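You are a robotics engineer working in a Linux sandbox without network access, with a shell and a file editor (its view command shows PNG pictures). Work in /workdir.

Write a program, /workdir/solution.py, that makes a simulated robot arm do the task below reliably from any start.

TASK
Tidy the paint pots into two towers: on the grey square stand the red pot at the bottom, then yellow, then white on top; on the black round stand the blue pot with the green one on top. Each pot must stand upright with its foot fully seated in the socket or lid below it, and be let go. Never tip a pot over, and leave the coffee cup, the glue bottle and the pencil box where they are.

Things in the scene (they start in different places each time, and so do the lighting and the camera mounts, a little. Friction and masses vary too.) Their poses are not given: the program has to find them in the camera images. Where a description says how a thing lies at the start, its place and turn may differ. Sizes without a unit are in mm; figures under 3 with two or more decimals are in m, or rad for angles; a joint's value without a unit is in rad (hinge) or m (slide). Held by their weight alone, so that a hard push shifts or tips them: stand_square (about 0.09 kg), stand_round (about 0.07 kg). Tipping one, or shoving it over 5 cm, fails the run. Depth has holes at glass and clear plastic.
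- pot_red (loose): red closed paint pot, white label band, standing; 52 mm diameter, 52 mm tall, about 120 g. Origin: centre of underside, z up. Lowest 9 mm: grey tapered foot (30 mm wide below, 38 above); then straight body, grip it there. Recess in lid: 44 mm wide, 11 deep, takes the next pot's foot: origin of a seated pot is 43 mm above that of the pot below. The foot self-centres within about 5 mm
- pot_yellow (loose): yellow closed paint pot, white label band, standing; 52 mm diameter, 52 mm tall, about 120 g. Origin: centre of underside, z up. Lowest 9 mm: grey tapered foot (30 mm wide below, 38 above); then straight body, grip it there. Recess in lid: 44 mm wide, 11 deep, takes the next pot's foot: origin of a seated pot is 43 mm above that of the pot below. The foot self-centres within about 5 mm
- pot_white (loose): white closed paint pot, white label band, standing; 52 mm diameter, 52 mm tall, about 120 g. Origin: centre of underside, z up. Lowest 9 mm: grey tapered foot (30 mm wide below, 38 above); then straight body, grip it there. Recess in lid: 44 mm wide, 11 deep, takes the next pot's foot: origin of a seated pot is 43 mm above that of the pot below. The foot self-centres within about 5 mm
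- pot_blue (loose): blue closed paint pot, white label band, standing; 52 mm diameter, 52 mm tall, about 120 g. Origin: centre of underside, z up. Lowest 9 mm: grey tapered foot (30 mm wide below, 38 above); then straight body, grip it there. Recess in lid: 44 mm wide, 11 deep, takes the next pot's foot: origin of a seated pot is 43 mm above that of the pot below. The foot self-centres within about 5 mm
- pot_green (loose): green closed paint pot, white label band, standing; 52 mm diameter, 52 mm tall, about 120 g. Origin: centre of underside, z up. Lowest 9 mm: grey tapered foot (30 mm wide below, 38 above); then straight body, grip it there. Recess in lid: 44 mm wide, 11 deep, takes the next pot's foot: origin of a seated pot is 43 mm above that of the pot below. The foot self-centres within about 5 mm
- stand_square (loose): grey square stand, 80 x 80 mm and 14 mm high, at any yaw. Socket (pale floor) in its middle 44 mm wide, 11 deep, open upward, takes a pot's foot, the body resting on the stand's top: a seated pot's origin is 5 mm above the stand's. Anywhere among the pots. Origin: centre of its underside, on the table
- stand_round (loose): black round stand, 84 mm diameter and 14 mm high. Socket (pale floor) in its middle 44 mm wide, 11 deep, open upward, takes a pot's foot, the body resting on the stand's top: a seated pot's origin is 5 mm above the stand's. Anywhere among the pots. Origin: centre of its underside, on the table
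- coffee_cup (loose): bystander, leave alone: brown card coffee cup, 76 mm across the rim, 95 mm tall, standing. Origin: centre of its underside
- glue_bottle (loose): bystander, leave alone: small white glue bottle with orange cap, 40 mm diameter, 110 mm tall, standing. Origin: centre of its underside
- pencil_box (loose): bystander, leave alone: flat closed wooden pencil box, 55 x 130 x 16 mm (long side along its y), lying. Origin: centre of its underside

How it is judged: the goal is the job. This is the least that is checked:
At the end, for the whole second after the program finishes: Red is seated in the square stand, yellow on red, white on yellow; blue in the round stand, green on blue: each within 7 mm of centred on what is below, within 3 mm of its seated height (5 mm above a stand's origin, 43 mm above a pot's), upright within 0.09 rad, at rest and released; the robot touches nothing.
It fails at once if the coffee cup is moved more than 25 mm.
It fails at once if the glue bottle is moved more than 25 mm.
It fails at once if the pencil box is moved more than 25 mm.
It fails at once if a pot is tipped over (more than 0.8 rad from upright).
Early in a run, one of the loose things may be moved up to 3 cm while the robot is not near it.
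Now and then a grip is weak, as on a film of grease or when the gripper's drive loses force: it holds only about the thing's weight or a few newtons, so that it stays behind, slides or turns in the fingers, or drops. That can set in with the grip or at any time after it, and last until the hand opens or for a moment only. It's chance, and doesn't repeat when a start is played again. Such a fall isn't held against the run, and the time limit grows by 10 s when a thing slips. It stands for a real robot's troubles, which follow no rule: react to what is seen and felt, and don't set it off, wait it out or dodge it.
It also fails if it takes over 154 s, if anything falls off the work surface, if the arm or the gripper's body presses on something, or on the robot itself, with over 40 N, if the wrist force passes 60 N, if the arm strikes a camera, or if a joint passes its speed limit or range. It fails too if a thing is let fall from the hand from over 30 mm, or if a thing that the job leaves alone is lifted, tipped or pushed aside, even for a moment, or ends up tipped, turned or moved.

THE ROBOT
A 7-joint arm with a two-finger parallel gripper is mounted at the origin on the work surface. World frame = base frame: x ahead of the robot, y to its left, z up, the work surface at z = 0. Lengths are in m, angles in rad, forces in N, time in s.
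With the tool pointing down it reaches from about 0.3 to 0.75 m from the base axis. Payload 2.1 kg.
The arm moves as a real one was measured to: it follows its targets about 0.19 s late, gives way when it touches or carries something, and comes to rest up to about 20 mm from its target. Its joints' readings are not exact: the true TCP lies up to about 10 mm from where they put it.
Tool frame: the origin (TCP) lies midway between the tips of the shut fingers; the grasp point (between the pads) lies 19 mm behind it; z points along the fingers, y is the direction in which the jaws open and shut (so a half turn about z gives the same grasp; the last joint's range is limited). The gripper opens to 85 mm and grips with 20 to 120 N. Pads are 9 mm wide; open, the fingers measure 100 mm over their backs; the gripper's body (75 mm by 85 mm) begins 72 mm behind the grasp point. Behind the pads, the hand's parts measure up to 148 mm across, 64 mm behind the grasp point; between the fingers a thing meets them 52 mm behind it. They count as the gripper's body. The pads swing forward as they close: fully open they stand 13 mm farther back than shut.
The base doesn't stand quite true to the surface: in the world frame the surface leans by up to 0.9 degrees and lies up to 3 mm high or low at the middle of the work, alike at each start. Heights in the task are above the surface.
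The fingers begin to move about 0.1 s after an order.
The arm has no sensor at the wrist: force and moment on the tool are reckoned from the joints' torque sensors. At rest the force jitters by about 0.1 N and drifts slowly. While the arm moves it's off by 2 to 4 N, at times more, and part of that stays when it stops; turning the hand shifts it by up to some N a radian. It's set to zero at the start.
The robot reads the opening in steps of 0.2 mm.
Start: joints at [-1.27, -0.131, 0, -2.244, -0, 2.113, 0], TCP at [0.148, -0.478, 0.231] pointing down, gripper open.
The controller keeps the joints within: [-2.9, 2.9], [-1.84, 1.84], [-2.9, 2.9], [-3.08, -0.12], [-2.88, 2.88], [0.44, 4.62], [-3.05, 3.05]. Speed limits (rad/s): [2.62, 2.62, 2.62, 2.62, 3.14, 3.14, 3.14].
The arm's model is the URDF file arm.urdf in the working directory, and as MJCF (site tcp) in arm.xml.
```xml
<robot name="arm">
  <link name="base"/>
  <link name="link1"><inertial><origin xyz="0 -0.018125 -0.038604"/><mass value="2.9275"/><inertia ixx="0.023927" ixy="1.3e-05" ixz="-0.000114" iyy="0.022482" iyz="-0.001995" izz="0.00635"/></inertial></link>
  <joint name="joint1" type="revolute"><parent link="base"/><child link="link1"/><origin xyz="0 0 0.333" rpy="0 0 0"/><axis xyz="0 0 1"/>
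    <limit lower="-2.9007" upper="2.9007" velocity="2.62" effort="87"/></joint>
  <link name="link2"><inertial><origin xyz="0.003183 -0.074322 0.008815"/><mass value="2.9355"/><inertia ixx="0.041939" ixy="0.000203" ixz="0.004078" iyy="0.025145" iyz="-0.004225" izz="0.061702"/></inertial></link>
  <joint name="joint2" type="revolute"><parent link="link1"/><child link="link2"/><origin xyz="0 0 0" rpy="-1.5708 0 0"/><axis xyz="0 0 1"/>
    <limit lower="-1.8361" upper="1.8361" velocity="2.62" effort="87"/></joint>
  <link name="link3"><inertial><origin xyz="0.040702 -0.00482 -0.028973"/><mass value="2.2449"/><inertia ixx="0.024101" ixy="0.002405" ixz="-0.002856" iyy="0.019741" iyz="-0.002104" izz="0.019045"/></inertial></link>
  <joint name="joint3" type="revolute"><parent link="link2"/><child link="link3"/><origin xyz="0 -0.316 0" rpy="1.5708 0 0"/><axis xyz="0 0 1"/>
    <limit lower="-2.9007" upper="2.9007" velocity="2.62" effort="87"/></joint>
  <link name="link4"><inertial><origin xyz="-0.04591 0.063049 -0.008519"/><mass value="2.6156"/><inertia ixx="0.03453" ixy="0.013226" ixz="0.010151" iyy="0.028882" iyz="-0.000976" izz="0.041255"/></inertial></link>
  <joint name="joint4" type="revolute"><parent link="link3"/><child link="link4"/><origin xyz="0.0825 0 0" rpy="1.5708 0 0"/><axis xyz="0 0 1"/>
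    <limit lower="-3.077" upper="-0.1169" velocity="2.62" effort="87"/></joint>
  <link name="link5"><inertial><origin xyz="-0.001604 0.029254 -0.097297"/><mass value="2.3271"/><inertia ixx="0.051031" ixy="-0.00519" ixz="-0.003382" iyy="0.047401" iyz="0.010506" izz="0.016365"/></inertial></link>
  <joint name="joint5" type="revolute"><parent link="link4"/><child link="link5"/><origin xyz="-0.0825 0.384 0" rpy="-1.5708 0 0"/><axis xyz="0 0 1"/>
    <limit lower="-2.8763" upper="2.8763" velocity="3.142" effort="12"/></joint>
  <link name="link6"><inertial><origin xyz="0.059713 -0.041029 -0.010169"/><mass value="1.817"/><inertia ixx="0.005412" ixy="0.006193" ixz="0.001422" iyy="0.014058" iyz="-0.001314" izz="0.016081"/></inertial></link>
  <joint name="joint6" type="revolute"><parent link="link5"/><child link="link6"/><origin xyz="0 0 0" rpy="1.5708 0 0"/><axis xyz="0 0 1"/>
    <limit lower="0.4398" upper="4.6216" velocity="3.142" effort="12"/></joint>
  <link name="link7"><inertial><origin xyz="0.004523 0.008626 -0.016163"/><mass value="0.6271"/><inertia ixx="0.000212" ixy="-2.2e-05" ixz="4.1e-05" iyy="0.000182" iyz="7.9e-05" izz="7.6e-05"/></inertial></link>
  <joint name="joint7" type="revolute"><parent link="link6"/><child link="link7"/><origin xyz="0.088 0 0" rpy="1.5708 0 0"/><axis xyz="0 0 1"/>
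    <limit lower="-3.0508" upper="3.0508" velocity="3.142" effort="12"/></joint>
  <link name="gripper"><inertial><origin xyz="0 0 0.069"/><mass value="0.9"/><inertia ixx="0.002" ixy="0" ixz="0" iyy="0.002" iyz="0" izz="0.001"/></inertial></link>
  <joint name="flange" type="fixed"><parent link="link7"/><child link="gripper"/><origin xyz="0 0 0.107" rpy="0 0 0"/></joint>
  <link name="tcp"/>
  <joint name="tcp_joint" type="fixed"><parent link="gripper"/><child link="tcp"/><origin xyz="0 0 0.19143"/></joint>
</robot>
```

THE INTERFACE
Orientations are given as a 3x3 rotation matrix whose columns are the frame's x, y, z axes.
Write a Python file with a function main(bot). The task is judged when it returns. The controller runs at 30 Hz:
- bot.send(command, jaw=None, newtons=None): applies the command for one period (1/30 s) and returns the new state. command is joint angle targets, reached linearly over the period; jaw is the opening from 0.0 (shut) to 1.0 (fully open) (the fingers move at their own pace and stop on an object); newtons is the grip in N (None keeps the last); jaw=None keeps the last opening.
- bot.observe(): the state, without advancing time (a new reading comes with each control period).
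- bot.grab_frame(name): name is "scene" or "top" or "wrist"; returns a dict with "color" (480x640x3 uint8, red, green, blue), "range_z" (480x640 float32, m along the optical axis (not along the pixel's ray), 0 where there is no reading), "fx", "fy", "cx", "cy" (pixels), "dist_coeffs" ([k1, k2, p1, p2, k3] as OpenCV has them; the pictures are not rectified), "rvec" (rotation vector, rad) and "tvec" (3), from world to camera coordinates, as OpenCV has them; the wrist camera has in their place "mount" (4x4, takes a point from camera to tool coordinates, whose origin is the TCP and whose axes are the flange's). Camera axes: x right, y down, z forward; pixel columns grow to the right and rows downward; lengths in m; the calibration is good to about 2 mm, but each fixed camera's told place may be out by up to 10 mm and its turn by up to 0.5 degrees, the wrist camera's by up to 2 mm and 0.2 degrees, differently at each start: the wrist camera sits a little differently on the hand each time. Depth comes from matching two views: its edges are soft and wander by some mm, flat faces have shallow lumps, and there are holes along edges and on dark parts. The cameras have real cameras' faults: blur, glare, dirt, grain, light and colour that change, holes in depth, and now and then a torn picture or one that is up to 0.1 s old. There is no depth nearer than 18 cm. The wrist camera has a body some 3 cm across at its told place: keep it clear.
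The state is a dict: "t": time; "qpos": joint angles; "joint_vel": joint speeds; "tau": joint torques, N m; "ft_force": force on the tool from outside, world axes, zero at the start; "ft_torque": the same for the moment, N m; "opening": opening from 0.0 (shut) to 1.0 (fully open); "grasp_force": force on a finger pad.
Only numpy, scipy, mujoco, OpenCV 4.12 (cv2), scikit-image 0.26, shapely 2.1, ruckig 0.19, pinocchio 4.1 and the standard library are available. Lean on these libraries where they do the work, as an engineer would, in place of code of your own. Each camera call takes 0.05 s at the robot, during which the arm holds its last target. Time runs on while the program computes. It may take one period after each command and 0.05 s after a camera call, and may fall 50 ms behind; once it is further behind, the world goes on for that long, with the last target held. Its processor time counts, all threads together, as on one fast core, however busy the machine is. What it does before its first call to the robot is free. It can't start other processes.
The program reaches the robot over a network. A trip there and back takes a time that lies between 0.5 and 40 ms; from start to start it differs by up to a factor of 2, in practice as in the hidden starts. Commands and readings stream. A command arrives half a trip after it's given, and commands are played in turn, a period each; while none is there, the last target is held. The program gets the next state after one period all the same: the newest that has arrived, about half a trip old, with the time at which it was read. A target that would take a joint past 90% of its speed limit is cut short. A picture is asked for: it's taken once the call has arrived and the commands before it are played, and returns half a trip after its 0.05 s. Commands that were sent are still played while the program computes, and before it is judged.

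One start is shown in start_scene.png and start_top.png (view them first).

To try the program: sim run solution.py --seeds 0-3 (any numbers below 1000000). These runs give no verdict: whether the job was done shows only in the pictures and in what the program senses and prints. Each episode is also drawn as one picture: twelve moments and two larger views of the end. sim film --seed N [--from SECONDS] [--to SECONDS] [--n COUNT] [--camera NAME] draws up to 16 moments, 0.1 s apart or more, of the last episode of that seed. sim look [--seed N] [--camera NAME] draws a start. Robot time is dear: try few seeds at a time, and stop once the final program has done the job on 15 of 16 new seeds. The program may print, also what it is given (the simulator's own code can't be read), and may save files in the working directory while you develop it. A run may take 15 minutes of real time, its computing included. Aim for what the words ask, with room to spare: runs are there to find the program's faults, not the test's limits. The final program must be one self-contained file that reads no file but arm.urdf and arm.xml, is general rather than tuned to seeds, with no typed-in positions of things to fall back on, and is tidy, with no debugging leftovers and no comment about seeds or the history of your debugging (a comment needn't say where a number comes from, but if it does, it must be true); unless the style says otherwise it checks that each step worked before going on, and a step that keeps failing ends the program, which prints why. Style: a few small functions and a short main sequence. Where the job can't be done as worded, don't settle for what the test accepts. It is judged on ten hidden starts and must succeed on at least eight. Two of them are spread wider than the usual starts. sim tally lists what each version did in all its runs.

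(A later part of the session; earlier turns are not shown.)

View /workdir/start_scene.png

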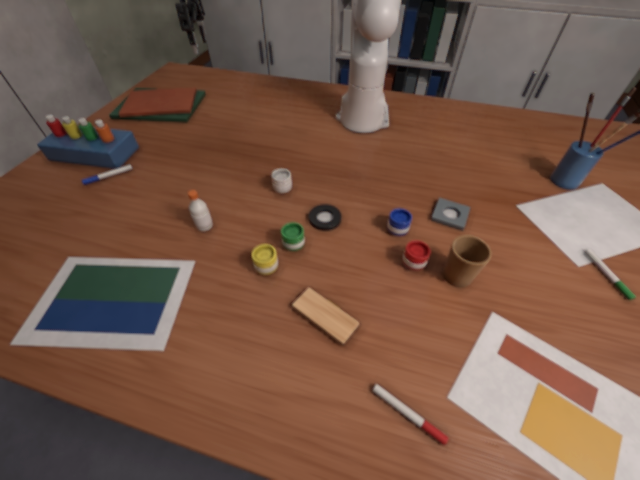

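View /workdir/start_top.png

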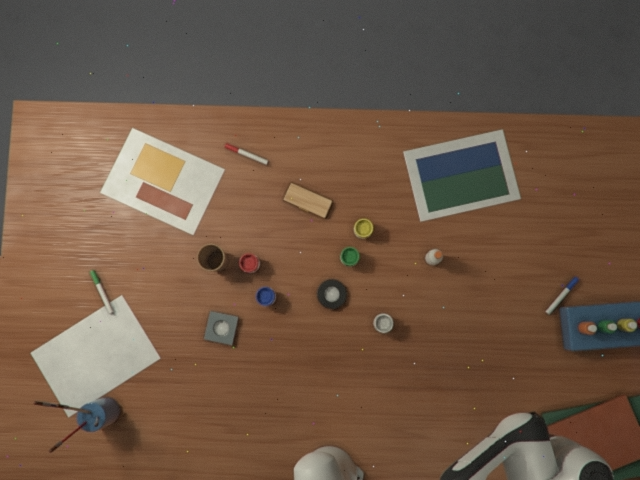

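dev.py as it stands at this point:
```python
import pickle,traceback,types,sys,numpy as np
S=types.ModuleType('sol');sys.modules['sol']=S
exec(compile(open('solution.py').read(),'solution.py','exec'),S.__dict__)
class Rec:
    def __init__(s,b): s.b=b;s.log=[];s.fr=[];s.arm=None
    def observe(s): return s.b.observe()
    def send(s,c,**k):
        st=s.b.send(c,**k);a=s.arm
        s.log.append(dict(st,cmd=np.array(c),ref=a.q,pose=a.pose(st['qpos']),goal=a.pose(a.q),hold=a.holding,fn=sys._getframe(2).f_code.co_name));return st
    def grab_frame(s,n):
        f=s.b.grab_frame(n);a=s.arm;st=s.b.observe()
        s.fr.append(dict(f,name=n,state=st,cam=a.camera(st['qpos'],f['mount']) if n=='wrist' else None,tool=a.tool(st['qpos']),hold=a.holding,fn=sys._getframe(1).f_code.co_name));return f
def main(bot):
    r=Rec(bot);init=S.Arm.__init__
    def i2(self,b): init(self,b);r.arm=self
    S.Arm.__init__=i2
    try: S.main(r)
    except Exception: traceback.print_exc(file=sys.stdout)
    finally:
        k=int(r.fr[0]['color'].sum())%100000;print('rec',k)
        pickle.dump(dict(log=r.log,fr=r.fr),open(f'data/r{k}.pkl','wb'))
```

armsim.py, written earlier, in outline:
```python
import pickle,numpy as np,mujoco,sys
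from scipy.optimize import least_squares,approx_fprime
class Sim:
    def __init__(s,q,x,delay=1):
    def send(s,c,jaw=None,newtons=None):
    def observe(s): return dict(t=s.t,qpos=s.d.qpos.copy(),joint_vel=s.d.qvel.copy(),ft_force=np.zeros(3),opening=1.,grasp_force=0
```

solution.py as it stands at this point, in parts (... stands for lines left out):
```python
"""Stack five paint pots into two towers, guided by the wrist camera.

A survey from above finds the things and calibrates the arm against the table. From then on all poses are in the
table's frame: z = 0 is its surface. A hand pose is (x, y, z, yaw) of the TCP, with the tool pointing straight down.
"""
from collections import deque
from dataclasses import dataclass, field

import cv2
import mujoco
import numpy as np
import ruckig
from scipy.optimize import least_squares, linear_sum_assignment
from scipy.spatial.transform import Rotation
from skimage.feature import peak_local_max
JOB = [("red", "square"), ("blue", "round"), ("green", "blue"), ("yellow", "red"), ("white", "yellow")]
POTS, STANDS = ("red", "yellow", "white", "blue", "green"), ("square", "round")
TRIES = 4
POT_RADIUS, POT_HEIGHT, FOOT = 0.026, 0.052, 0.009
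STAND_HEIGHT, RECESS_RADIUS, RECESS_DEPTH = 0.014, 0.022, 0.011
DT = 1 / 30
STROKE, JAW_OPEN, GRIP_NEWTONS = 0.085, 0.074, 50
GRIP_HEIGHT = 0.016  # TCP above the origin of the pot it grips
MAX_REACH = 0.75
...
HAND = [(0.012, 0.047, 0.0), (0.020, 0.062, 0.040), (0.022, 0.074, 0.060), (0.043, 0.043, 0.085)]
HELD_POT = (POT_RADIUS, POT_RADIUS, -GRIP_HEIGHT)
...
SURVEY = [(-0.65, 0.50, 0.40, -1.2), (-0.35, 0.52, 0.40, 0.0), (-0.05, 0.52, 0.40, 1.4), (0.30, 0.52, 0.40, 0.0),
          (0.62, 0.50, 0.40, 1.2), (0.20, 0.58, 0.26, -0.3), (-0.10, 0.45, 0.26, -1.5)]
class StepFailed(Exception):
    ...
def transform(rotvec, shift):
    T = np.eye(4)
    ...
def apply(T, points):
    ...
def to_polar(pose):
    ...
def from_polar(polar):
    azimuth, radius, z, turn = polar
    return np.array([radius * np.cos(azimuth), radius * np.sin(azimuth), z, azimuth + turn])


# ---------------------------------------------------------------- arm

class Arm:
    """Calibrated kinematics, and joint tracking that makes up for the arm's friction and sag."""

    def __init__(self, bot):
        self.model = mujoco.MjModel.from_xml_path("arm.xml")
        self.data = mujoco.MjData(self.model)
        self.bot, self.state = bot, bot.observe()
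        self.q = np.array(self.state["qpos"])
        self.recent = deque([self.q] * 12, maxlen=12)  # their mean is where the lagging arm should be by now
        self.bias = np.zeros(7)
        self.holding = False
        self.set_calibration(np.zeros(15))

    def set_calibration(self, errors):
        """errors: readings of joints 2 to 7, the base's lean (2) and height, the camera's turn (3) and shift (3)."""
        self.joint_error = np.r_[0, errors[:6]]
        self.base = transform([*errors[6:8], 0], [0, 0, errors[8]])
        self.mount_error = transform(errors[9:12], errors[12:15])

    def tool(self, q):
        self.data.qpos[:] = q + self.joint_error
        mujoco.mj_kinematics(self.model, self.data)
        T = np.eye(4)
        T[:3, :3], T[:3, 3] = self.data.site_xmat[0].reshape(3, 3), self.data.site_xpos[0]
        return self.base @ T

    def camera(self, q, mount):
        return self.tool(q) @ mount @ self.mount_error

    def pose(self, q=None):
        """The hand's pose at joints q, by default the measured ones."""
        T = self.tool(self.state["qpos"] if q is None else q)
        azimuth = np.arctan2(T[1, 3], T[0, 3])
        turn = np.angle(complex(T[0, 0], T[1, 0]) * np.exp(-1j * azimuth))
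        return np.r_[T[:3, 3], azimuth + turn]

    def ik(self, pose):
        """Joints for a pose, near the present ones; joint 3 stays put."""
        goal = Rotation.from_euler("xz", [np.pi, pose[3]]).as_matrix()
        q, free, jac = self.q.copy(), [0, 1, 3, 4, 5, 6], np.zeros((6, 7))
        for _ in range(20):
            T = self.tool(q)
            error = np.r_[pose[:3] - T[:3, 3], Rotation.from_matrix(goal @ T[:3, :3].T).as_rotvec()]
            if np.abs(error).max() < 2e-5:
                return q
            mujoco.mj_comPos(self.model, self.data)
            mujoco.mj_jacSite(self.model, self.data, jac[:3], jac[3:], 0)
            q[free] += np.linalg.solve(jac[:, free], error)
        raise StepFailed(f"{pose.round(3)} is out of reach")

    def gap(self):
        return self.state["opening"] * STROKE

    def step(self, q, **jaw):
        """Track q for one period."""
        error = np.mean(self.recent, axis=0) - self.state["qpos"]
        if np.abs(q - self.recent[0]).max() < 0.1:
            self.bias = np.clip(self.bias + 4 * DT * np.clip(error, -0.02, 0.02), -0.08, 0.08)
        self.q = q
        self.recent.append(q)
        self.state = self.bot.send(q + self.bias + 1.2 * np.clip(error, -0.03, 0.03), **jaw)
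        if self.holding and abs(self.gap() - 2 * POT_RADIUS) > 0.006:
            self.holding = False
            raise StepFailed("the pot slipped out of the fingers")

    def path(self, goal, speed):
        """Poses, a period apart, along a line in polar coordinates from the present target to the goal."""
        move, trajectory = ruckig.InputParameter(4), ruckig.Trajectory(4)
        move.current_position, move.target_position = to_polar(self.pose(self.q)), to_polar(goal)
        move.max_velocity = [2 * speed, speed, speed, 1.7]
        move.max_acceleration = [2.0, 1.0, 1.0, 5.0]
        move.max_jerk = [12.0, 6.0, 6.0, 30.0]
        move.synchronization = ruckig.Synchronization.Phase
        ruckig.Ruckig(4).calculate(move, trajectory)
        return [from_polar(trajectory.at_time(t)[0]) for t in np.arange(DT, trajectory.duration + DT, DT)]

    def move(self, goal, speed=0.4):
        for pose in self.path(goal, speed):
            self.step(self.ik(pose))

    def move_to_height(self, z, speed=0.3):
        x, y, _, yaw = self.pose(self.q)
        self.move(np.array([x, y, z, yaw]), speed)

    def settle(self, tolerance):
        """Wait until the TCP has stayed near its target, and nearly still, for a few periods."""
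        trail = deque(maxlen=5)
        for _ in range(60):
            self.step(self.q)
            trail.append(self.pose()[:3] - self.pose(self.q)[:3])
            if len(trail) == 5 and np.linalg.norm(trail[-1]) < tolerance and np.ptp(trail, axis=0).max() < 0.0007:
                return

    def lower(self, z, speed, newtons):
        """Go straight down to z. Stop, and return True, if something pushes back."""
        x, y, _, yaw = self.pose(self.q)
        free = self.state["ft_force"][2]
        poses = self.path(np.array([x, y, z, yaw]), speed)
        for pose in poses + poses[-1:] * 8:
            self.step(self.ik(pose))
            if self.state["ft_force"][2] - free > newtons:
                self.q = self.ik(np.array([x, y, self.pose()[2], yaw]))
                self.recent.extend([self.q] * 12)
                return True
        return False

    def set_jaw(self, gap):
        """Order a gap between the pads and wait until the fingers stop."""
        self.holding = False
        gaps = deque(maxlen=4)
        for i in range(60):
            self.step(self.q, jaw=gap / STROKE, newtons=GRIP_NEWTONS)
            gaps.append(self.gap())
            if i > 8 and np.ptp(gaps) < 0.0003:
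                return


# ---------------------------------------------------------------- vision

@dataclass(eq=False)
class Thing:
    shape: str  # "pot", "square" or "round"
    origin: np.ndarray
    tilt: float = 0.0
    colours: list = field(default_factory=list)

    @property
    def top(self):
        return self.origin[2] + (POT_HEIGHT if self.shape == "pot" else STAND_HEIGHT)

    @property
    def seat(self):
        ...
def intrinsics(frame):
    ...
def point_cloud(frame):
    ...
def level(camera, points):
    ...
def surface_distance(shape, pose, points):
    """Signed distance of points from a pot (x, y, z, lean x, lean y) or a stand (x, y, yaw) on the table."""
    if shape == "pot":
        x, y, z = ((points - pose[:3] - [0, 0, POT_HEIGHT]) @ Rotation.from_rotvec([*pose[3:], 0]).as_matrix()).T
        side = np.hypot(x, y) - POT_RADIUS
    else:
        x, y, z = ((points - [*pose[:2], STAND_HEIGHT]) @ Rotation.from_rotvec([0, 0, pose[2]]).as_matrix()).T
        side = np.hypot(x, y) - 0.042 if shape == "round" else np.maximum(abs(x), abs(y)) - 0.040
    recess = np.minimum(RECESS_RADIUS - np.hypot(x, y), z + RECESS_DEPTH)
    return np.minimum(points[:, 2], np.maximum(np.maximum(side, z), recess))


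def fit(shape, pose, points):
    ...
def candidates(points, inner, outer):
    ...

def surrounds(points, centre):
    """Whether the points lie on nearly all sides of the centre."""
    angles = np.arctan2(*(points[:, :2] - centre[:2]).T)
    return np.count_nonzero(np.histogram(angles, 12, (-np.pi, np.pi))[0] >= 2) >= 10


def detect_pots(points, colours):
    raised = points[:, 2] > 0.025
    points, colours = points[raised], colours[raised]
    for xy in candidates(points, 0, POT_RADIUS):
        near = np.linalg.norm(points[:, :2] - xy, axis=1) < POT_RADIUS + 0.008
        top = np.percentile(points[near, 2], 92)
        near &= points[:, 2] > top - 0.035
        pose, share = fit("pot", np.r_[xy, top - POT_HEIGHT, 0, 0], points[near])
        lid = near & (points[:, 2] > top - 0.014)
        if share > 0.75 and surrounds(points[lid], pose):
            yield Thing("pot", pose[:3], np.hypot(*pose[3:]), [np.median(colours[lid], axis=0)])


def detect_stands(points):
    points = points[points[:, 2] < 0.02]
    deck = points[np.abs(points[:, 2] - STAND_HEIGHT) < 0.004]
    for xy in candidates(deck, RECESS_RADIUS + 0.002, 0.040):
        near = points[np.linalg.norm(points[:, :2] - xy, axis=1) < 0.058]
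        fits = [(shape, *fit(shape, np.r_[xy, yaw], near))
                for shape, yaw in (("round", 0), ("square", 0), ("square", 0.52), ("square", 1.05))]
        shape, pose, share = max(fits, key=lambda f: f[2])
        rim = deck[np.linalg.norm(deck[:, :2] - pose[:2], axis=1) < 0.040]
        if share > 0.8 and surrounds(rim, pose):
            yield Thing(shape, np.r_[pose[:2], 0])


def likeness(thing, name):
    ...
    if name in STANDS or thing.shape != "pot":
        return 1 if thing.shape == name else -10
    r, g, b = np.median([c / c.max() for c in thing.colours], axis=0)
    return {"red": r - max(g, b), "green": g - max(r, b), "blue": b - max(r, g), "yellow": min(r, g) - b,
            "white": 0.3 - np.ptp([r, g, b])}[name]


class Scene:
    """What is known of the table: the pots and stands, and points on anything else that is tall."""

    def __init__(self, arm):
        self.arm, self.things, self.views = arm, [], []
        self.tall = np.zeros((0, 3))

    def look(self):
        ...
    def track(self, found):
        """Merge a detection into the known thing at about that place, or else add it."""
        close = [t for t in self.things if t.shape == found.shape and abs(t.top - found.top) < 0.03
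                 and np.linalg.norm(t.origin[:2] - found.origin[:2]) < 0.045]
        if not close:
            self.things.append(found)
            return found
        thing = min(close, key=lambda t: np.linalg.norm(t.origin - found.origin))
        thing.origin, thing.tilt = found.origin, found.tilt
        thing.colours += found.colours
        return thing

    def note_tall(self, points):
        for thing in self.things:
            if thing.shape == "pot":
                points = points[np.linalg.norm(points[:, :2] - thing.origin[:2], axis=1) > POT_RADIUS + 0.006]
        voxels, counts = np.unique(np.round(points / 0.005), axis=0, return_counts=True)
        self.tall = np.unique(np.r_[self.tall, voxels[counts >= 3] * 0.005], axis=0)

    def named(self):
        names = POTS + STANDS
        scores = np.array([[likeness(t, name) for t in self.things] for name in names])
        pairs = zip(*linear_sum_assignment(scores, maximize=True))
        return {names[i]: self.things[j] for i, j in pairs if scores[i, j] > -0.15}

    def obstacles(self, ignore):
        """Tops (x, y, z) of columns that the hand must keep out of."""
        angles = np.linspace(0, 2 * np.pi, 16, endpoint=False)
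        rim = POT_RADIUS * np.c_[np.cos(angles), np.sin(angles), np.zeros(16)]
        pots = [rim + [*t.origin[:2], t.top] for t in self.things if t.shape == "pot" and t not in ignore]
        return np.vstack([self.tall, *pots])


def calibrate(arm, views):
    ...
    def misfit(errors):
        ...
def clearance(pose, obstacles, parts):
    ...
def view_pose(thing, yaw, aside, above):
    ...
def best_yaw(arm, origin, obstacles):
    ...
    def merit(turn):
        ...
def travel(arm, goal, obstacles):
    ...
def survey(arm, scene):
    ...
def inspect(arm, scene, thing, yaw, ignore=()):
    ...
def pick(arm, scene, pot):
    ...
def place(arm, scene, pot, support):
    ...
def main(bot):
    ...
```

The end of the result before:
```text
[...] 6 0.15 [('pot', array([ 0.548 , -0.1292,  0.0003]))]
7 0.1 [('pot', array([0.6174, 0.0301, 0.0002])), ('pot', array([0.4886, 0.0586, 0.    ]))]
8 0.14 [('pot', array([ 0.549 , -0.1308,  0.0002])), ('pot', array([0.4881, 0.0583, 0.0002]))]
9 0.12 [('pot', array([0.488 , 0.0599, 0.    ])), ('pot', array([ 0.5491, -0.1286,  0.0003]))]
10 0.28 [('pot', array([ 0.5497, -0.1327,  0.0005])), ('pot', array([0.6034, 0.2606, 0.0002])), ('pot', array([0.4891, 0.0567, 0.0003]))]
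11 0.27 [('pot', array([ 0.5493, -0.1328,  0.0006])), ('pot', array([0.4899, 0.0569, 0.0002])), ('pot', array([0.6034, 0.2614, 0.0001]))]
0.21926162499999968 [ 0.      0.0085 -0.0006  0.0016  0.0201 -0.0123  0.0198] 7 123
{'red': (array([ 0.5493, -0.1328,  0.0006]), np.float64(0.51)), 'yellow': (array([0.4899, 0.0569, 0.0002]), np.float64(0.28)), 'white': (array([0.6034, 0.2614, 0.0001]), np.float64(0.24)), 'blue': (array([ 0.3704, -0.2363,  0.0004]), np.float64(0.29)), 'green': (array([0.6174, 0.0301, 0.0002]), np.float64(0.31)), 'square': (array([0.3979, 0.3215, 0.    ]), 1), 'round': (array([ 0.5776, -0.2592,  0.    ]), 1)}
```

```bash
cd /workdir; python - <<'E'
s=open('solution.py').read()
def R(a,b):
    global s
    assert s.count(a)==1,a
    s=s.replace(a,b)
R('''    shape: str  # "pot", "square" or "round"
    origin: np.ndarray
    tilt: float = 0.0
    colours: list = field(default_factory=list)
''','''    kind: str  # "pot" or "stand"
    origin: np.ndarray
    tilt: float
    likeness: list  # for each sighting, how well it suits each of its kind's names
''')
R('dataclass, field','dataclass')
R('if self.shape == "pot"','if self.kind == "pot"')
R('''    """Signed distance of points from a pot (x, y, z, lean x, lean y) or a stand (x, y, yaw) on the table."""''','''    """Signed distance of points from a pot (x, y, z, two leans), a square (x, y, yaw) or a round (x, y)."""''')
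R('''    else:
        x, y, z = ((points - [*pose[:2], STAND_HEIGHT]) @ Rotation.from_rotvec([0, 0, pose[2]]).as_matrix()).T
        side = np.hypot(x, y) - 0.042 if shape == "round" else np.maximum(abs(x), abs(y)) - 0.040
''','''    elif shape == "square":
        x, y, z = ((points - [*pose[:2], STAND_HEIGHT]) @ Rotation.from_rotvec([0, 0, pose[2]]).as_matrix()).T
        side = np.maximum(abs(x), abs(y)) - 0.040
    else:
        x, y, z = (points - [*pose, STAND_HEIGHT]).T
        side = np.hypot(x, y) - 0.042
''')
R('< POT_RADIUS + 0.008','< POT_RADIUS + 0.014')
R('''            yield Thing("pot", pose[:3], np.hypot(*pose[3:]), [np.median(colours[lid], axis=0)])
''','''            yield Thing("pot", pose[:3], np.hypot(*pose[3:]), [colour_likeness(np.median(colours[lid], axis=0))])
''')
R('''def detect_pots(''','''def colour_likeness(rgb):
    r, g, b = rgb / rgb.max()
    return {"red": r - max(g, b), "green": g - max(r, b), "blue": b - max(r, g), "yellow": min(r, g) - b,
            "white": 0.3 - np.ptp([r, g, b])}


def detect_pots(''')
a=s.index('        fits = [(shape');b=s.index('class Scene')
s=s[:a]+'''        square = max((fit("square", np.r_[xy, yaw], near) for yaw in (0, 0.52, 1.05)), key=lambda f: f[1])
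        disc = fit("round", xy, near)
        pose, share = max(square, disc, key=lambda f: f[1])
        rim = deck[np.linalg.norm(deck[:, :2] - pose[:2], axis=1) < 0.040]
        if share > 0.8 and surrounds(rim, pose):
            yield Thing("stand", np.r_[pose[:2], 0], 0, [{"square": square[1], "round": disc[1]}])


'''+s[b:]
R('t.shape == found.shape','t.kind == found.kind')
R('thing.colours += found.colours','thing.likeness += found.likeness')
R('if thing.shape == "pot"','if thing.kind == "pot"')
R('if t.shape == "pot" and','if t.kind == "pot" and')
R('[[likeness(t, name) for t','[[np.median([s.get(name, -9) for s in t.likeness]) for t')
open('solution.py','w').write(s)
E
sim run dev.py --seeds 0
```

```text
seed 0: stopped at 104.12 s: the program stopped with an error, or used up its computing time (104.12 s, 1.22 s of it while the program computed)
  peaks (forces smoothed over 0.04 s; joint_speed as a share of its limit): {'wrist_N': 7.84, 'joint_speed': 0.56}
  printed:
    Traceback (most recent call last):
      File "/workdir/dev.py", line 21, in main
        pickle.dump(dict(log=r.log,fr=r.fr),open(f'data/r{k}.pkl','wb'))
        ~~~~~~~~~~~^^^^^^^^^^^^^^^^^^^^^^^^^^^^^^^^^^^^^^^^^^^^^^^^^^^^^
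    OSError: [Errno 27] File too large
    13.6667 7 {'red': array([ 0.537, -0.129,  0.   ]), 'yellow': array([0.483, 0.062, 0.   ]), 'white': array([0.603, 0.262, 0.   ]), 'blue': array([ 0.362, -0.222, -0.   ]), 'green': array([0.61 , 0.028, 0.   ]), 'square': array([0.396, 0.324, 0.   ]), 'round': array([ 0.568, -0.252,  0.   ])} [ 0.      0.0068 -0.0053  0.0008  0.0186 -0.0121  0.0197]
    red 21.2583 0.049999707259953154 56.00881824044336
      placed True [-0.7 -1.   0.9]
      seen [-1.4 -1.6  0.3] 0.003
    blue 39.9667 0.050391861826697894 52.169789691215556
      placed True [0.1 0.1 0.3]
      seen [-1.7  0.4  0.1] 0.008
    green 58.1417 0.050391861826697894 52.03947175407393
      placed True [-0.7  0.   0.1]
      seen [ 0.  -0.9  0.1] 0.007
    yellow 76.075 0.05019578454332553 52.45962156802534
      placed True [-0.1 -0.4  0.5]
      seen [ 0.7  0.4 -0.1] 0.002
    white 94.35 0.05019578454332553 52.96650789427076
      placed True [0.8 0.7 4.7]
      seen [-0.9 -1.3  0.2] 0.005
    rec 10923
seed 0 drawn, picture: /workdir/pics/film_4_0.png
1 run
```

View /workdir/pics/film_4_0.png

```bash
cd /workdir; ls -la data
```

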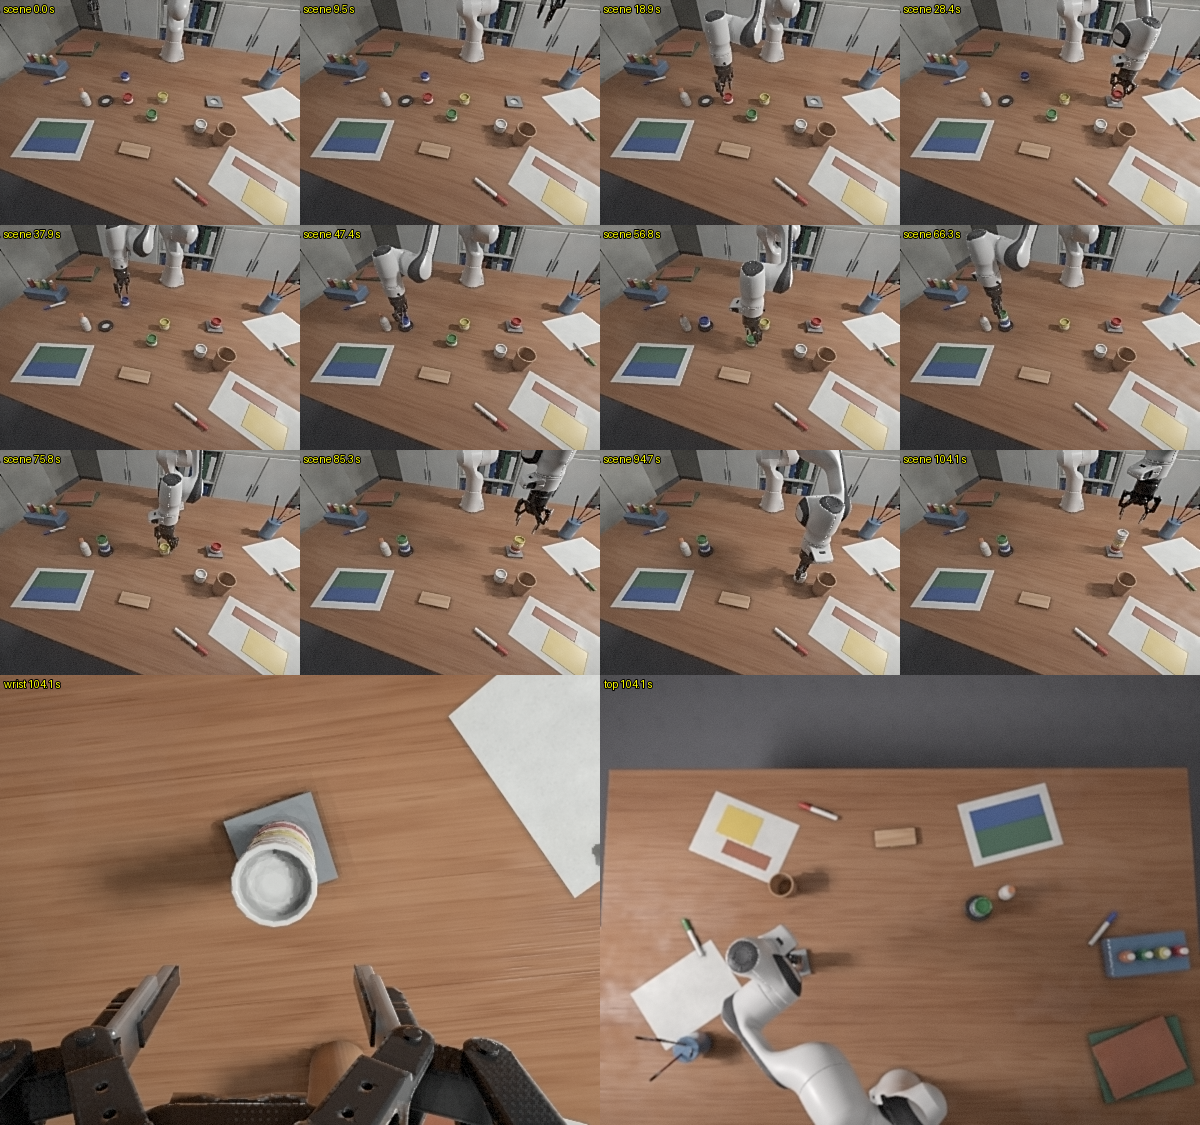

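```text
total 133412
drwxr-xr-x 2 agent agent     4096 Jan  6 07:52 .
drwxr-xr-x 4 agent agent     4096 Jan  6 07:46 ..
-rw-r--r-- 1 agent agent      288 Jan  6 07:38 arm.npy
-rw-r--r-- 1 agent agent      336 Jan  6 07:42 arm0_0.4.npy
-rw-r--r-- 1 agent agent      336 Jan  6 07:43 arm0_1.0.npy
-rw-r--r-- 1 agent agent      336 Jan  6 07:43 arm1_0.4.npy
-rw-r--r-- 1 agent agent      336 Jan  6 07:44 arm1_1.0.npy
-rw-r--r-- 1 agent agent 19357477 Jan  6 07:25 p0_35005.pkl
-rw-r--r-- 1 agent agent 19357477 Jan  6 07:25 p0_6474.pkl
-rw-r--r-- 1 agent agent 30760566 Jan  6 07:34 p1.pkl
-rw-r--r-- 1 agent agent 67108864 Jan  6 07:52 r10923.pkl
```

```bash
cd /workdir; python - <<'E'
s=open('dev.py').read()
s=s.replace("        pickle.dump(dict(log=r.log,fr=r.fr),open(f'data/r{k}.pkl','wb'))","""        for i in range(0,len(r.fr),20): pickle.dump(r.fr[i:i+20],open(f'data/r{k}_f{i:03d}.pkl','wb'))
        pickle.dump(r.log,open(f'data/r{k}_log.pkl','wb'))""")
open('dev.py','w').write(s)
import pickle,os
u=pickle._Unpickler(open('data/r10923.pkl','rb'))
try:u.load()
except Exception as e:print(e)
L=[x for st in u.metastack+[u.stack] for x in st]
log=[x for x in L if isinstance(x,list) and len(x)>1000][0]
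fr=[x for x in L if isinstance(x,dict) and 'fn' in x and 'color' in x]
print(len(log),len(fr))
pickle.dump(log,open('data/r10923_log.pkl','wb'));pickle.dump(fr,open('data/r10923_f000.pkl','wb'));os.remove('data/r10923.pkl')
E
cat > rec.py <<'E'
import pickle,glob,numpy as np,cv2,itertools
np.set_printoptions(suppress=True,precision=1,linewidth=190)
def load(k): return pickle.load(open(f'data/r{k}_log.pkl','rb')),[f for p in sorted(glob.glob(f'data/r{k}_f*.pkl')) for f in pickle.load(open(p,'rb'))]
def phases(log,a=0,b=999):
    for fn,g in itertools.groupby([l for l in log if a<=l['t']<=b],key=lambda l:l['fn']):
        g=list(g);l=g[-1];print(f"{g[0]['t']:6.1f} {fn:8s} {len(g)/30:.1f}s z={l['pose'][2]*1e3:.0f} err",(l['pose']-l['goal'])*1e3,'F',l['ft_force'],f"gap {l['opening']*85:.1f} {l['grasp_force']:.0f}")
def sheet(ims,n=3,out='m.png'):
    ims=list(ims);ims+=[ims[0]*0]*(-len(ims)%n);cv2.imwrite(out,np.vstack([np.hstack(ims[i:i+n]) for i in range(0,len(ims),n)]))
def dep(f):
    z=f['range_z'];h=cv2.applyColorMap(np.clip((z-.17)/.2*255,0,255).astype(np.uint8),cv2.COLORMAP_TURBO);h[z==0]=0;return h
E
python - <<'E'
from rec import *
log,fr=load(10923);phases(log,13,52)
h=[f for f in fr if f['hold']]
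sheet([f['color'][...,::-1] for f in h[:3]+h[9:12]]+[dep(f) for f in h[:3]])
for t0,t1 in((98,102),):
  for l in log:
    if t0<l['t']<t1 and l['fn'] in('lower','set_jaw'):print(l['t'],l['fn'],l['pose'][2]*1e3//.1/10,(l['pose']-l['goal'])[:3]*1e3,l['ft_force'],round(l['opening']*85,1))
E
```

View /workdir/m.png

```text

3028 30
  13.0 move     0.5s z=259 err [ 3.8  2.2 -1.2 67.9] F [-0.7 -0.1 -1.3] gap 73.9 0
  13.5 settle   0.2s z=261 err [1.7 0.3 0.7 3.5] F [ 1.2 -0.  -1.3] gap 73.9 0
  13.9 move     0.9s z=123 err [-11.1   8.5   5.9  -0.2] F [1.5 1.  0.3] gap 73.9 0
  14.8 settle   1.4s z=116 err [-1.6  0.5 -1.   1.7] F [ 1.2  0.1 -0.8] gap 73.9 0
  16.3 move     1.2s z=58 err [-4.9  0.3  0.4  7.1] F [ 1.4 -0.6 -1.9] gap 73.9 0
  17.4 settle   1.7s z=57 err [ 0.7  0.1  0.  -0.1] F [ 1.7 -1.9 -1.5] gap 73.9 0
  19.1 lower    1.0s z=18 err [ 4.9 -1.2  2.  -0.3] F [ 0.7  1.2 -1. ] gap 73.9 0
  20.1 settle   0.8s z=16 err [ 0.9 -0.3 -0.  -0.5] F [-0.2  0.4  0.4] gap 73.9 0
  20.9 set_jaw  0.4s z=17 err [ 1.4 -0.3  1.2 -0.2] F [ 0.1  0.6 -1.7] gap 50.0 56
  21.4 move     2.4s z=95 err [  6.4  -7.6  -4.1 -37.1] F [-4.6 -1.4 -0.5] gap 50.0 56
  23.7 settle   1.4s z=100 err [ 0.6 -1.5  0.8 -3.6] F [-2.6  0.1 -3.3] gap 50.0 56
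  25.2 move     1.4s z=39 err [-7.7 -0.9  1.1 10.2] F [-4.8 -0.1 -3.7] gap 50.0 56
  26.6 settle   1.6s z=38 err [ 0.1 -0.   0.5  1.9] F [-3.9  0.5 -3.3] gap 50.0 56
  28.3 lower    0.9s z=22 err [-0.7 -1.   4.6  1.5] F [-4.3 -1.7  1.7] gap 50.0 56
  29.2 set_jaw  0.4s z=23 err [1.  0.3 1.1 1.4] F [-4.5 -0.4 -1.2] gap 73.9 0
  29.6 move     1.8s z=113 err [ -9.7   1.9  -9.2 -12.9] F [-4.7  1.1 -3.2] gap 73.9 0
  31.4 settle   0.9s z=124 err [2.1 0.7 2.1 1.9] F [-3.7 -0.2 -0.7] gap 73.9 0
  32.4 move     2.1s z=126 err [ 6.3  6.1 -0.3 16.9] F [1.3 0.7 0.1] gap 73.9 0
  34.5 settle   0.7s z=126 err [-0.   0.1 -0.6 -2.6] F [ 0.8 -0.1 -2.1] gap 73.9 0
  35.3 move     1.2s z=63 err [-4.8  1.2  5.3 -0.2] F [ 2.1 -0.2  0.6] gap 73.9 0
  36.6 settle   1.1s z=59 err [-0.1  0.   1.6  1.4] F [ 0.5 -1.1 -1.4] gap 73.9 0
  37.7 lower    1.0s z=16 err [ 3.7 -2.4 -0.  -1.2] F [-0.4  2.1 -1.6] gap 73.9 0
  38.7 settle   0.9s z=16 err [ 1.  -0.6 -0.1 -1.4] F [ 1.4  2.1 -1.5] gap 73.9 0
  39.6 set_jaw  0.4s z=18 err [ 1.1 -0.7  1.5 -1.5] F [ 0.7 -0.3 -2.7] gap 50.4 52
  40.1 move     2.1s z=144 err [-8.6  2.9 -4.6 -8.5] F [ 1.6 -0.8 -2.5] gap 50.4 52
  42.1 settle   0.5s z=151 err [ 1.   1.2  2.3 -0.7] F [-0.   0.3 -0.9] gap 50.4 52
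  42.6 move     1.5s z=41 err [-5.1 -3.4  2.8  0.5] F [-1.7  2.  -3. ] gap 50.4 52
  44.1 settle   2.0s z=38 err [-0.   0.9 -0.4  1.2] F [-0.9  0.6 -0.7] gap 50.4 52
  46.2 lower    1.2s z=21 err [ 0.1  0.1  4.3 -2.4] F [-2.3  2.8  4.4] gap 50.4 53
  47.4 set_jaw  0.4s z=21 err [-0.1  0.2 -0.5 -1.3] F [-1.2  0.6 -0.5] gap 73.9 0
  47.8 move     2.0s z=187 err [ 2.7  6.   5.4 -0.2] F [ 0.1  2.1 -1.7] gap 73.9 0
  49.8 settle   1.7s z=180 err [-0.9  0.6 -1.9  0.1] F [0.5 1.4 0. ] gap 73.9 0
  51.7 move     0.3s z=181 err [-13.9 -33.6  -0.5 -71. ] F [-2.3 -1.7 -0.6] gap 73.9 0
100.3167 lower 124.8 [-0.4  0.1  0.7] [-4.8 -1.2 -4.6] 50.2
100.35 lower 124.8 [-0.4  0.1  1. ] [-4.8 -1.2 -4.7] 50.2
100.3833 lower 124.8 [-0.4  0.1  1.6] [-4.7 -1.5 -4.7] 50.2
100.4167 lower 124.8 [-0.4  0.1  2.4] [-4.8 -1.5 -4.9] 50.2
100.45 lower 124.8 [-0.4  0.1  3.2] [-4.8 -1.3 -4.6] 50.2
100.4833 lower 124.8 [-0.4  0.1  4.1] [-4.9 -1.  -4.4] 50.2
100.5167 lower 124.7 [-0.4  0.1  4.8] [-5.1 -1.2 -3.8] 50.2
100.55 lower 124.5 [-0.5  0.1  5.5] [-5.3  0.1 -2.2] 50.2
100.5833 lower 124.2 [-0.6 -0.   6. ] [-6.1  0.4 -1.2] 50.2
100.6167 lower 123.7 [-0.7 -0.1  6.3] [-5.8 -0.6 -1.3] 50.2
100.65 lower 123.1 [-0.7 -0.1  6.6] [-5.4 -0.8 -1.1] 50.2
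100.6833 lower 122.3 [-0.6 -0.   6.6] [-5.7 -1.1 -1.1] 50.2
100.7167 lower 121.4 [-0.4  0.1  6.5] [-5.2 -1.5 -1.1] 50.2
100.75 lower 120.3 [-0.2  0.3  6.3] [-5.9 -0.9 -0.3] 50.2
100.7833 lower 119.1 [0.1 0.5 5.9] [-5.4 -2.7 -0.2] 50.2
100.8167 lower 117.8 [0.3 0.7 5.5] [-3.5 -1.9 -2.3] 50.2
100.85 lower 116.5 [0.5 0.8 5. ] [-3.8 -1.6 -2.7] 50.2
100.8833 lower 115.2 [0.7 0.9 4.5] [-4.3  0.1 -1.5] 50.2
100.9167 lower 114.0 [0.8 0.9 4.1] [-6.4 -1.1 -1.6] 50.2
100.95 lower 112.8 [0.8 0.9 3.8] [-5.  -0.7 -0.5] 50.2
100.9833 lower 111.7 [0.8 0.7 3.5] [-4.  -0.7  0.6] 50.2
101.0167 set_jaw 110.8 [ 0.7  0.6 -0.9] [-4.4 -1.  -1.1] 50.2
101.05 set_jaw 110.1 [ 0.7  0.4 -1.7] [-3.8 -1.8 -1.9] 50.2
101.0833 set_jaw 109.5 [ 0.6  0.3 -2.2] [-3.5 -2.1 -2.9] 50.2
101.1167 set_jaw 109.2 [ 0.4  0.1 -2.6] [-4.6 -1.6 -2.5] 52.5
101.15 set_jaw 109.1 [ 0.4  0.1 -2.6] [-2.7 -0.9 -1.7] 57.5
101.1833 set_jaw 109.2 [ 0.6  0.3 -2.5] [-3.7 -1.5 -1.4] 62.4
101.2167 set_jaw 109.4 [ 0.7  0.5 -2.4] [-4.5 -1.6 -0.1] 67.3
101.25 set_jaw 109.6 [ 0.7  0.6 -2.2] [-4.  -1.9 -0.8] 72.4
101.2833 set_jaw 109.9 [ 0.8  0.8 -1.8] [-3.6 -1.2 -1.1] 73.9
101.3167 set_jaw 110.3 [ 0.9  0.9 -1.4] [-2.4 -1.5  0.1] 73.9
101.35 set_jaw 110.7 [ 1.   1.1 -1. ] [-3.5 -0.5 -0.2] 73.9
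101.3833 set_jaw 111.2 [ 1.1  1.2 -0.6] [-3.3 -0.6 -0.5] 73.9
```

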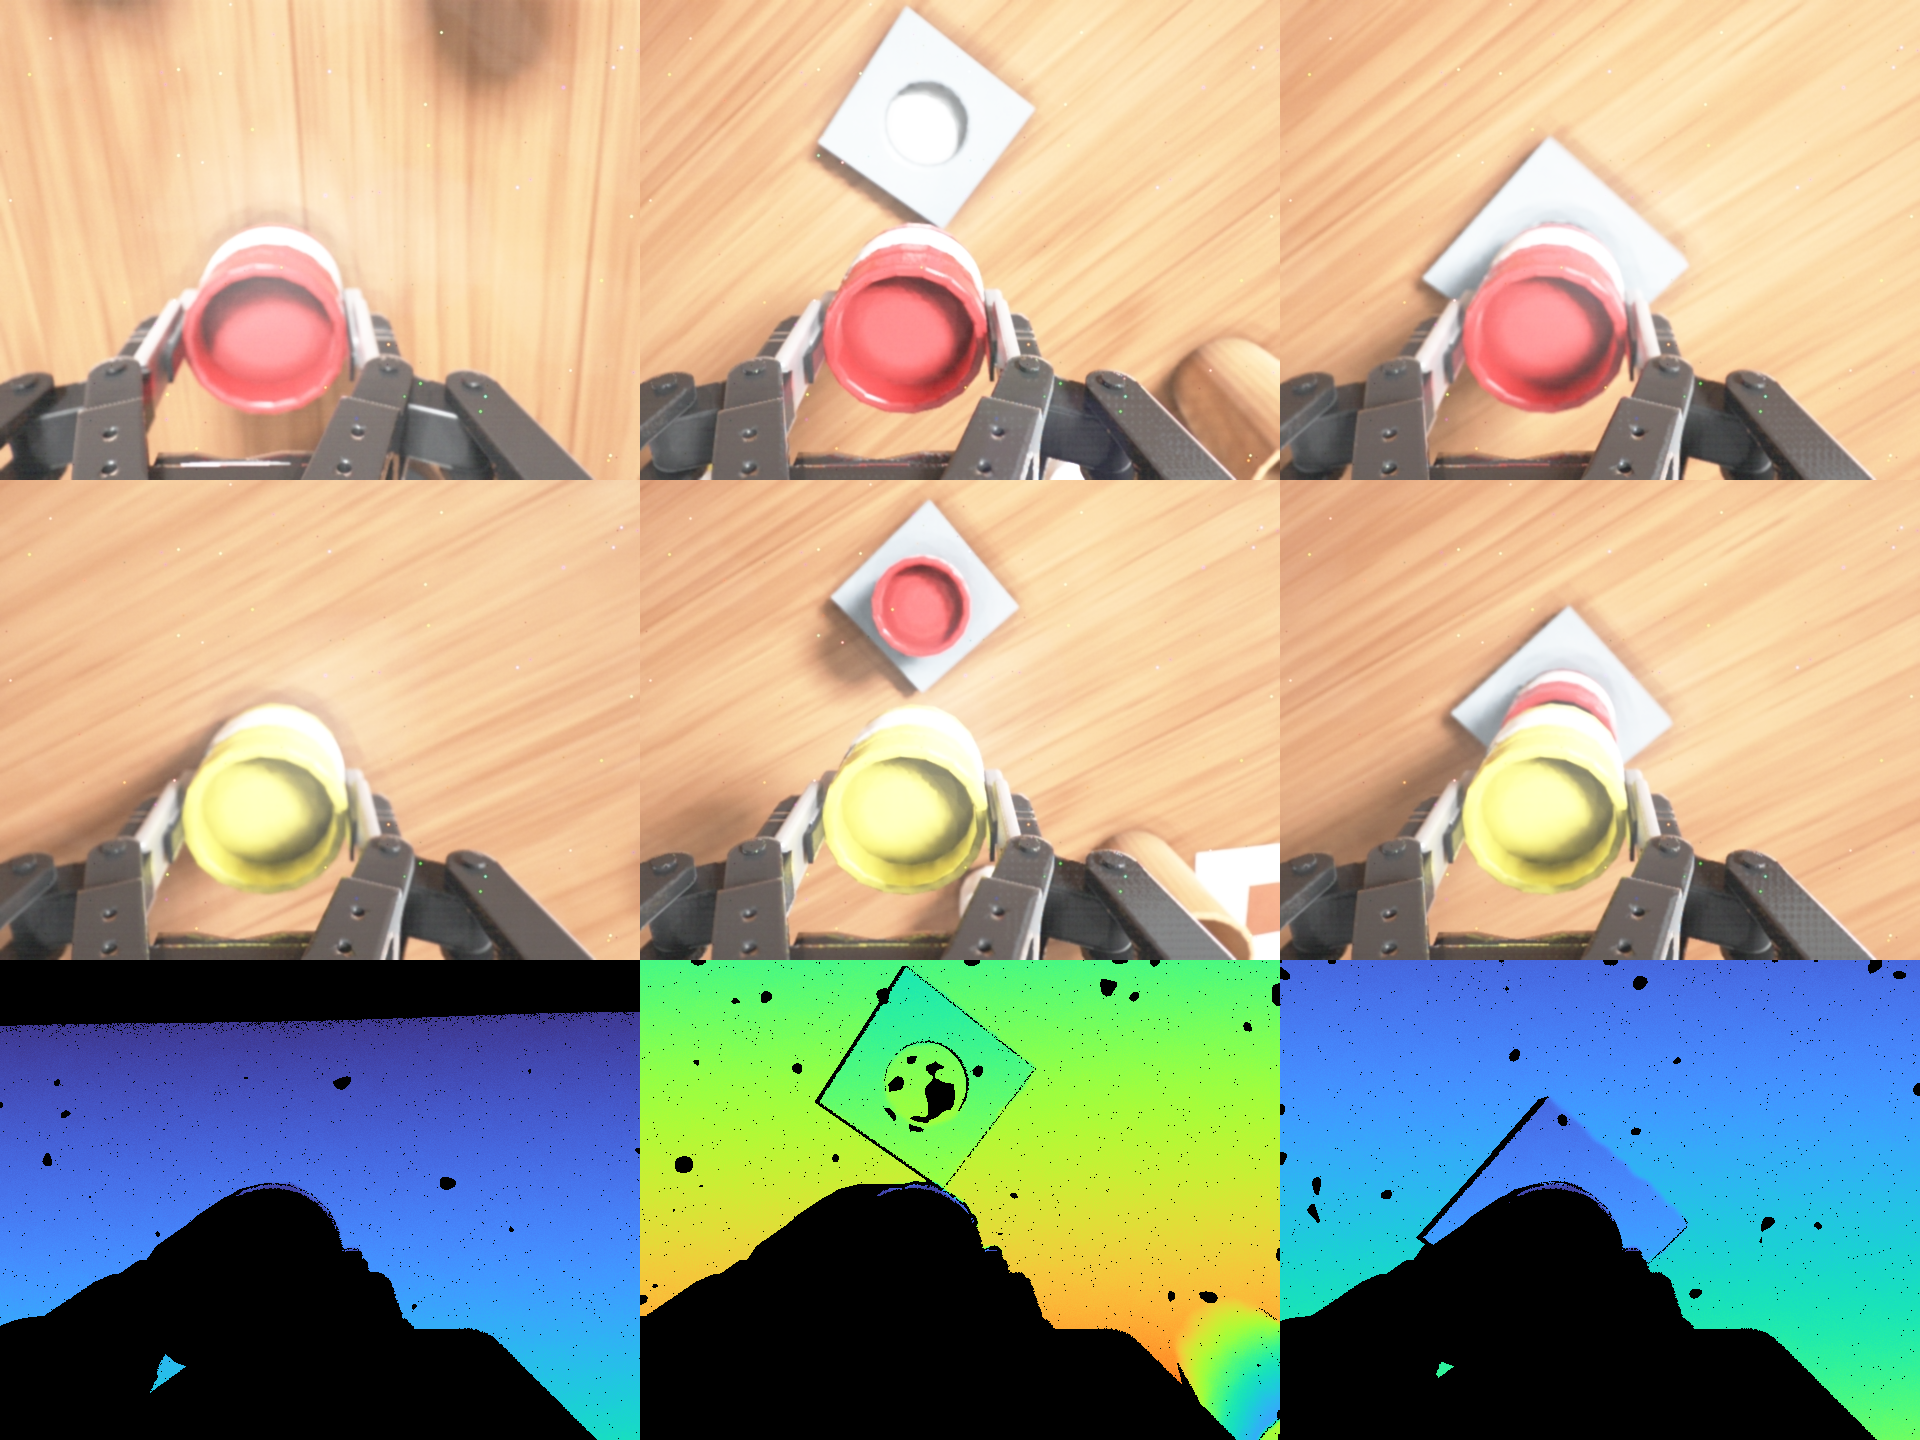

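```bash
cd /workdir; cat > fit2.py <<'E'
import pickle,numpy as np,sys
from armsim import Sim
from scipy.optimize import least_squares
from multiprocessing import Pool
np.set_printoptions(suppress=True,precision=3,linewidth=170)
L=pickle.load(open('data/p1.pkl','rb'))['log']
segs=[(np.array([l[1]+l[2] for l in L]),np.array([l[3]['qpos'] for l in L]))]
L=pickle.load(open('data/r10923_log.pkl','rb'))
c=[];q=[];m=[]
for a,b in zip(L[:1800],L[1:]):
    c.append(a['cmd']);q.append(a['qpos'])
    for _ in range(int(round((b['t']-a['t'])*30))-1): c.append(a['cmd']);q.append(b['qpos'])
segs.append((np.array(c),np.array(q)))
def f(x):
    o=[]
    for c,q in segs:
        s=Sim(q[0],x,1);o.append(np.array([s.send(a)['qpos'] for a in c])-q)
    return np.r_[np.vstack(o).ravel(),(x[16]-1)*3]
x=np.load('data/arm1_1.0.npy');x[4]=.5;x[11]=0;x[21]=1.4;x[23]=1.4
P=Pool(4)
def jac(x):
    R=P.map(f,[x]+[x+.01*e for e in np.eye(26)]);return (np.array(R[1:])-R[0]).T/.01
o=least_squares(f,x,jac=jac,max_nfev=20,loss='soft_l1',f_scale=.004)
print(o.x,f(o.x)[:-1].reshape(-1,7).std(0)*1e3);np.save('data/armB.npy',o.x)
E
time OMP_NUM_THREADS=1 python fit2.py
```

```text
[ 0.466  0.654  0.562  0.415  0.521  0.414  0.164  0.03   0.969 -0.019 -0.709 -0.051 -0.051  0.038  0.363  0.47   0.584  0.997  0.629  1.04   0.724  0.016  0.784  0.136
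  0.945  0.978] [2.148 3.834 0.942 3.062 0.633 3.354 6.265]

real	2m34.009s
user	6m57.783s
sys	0m0.551s
```

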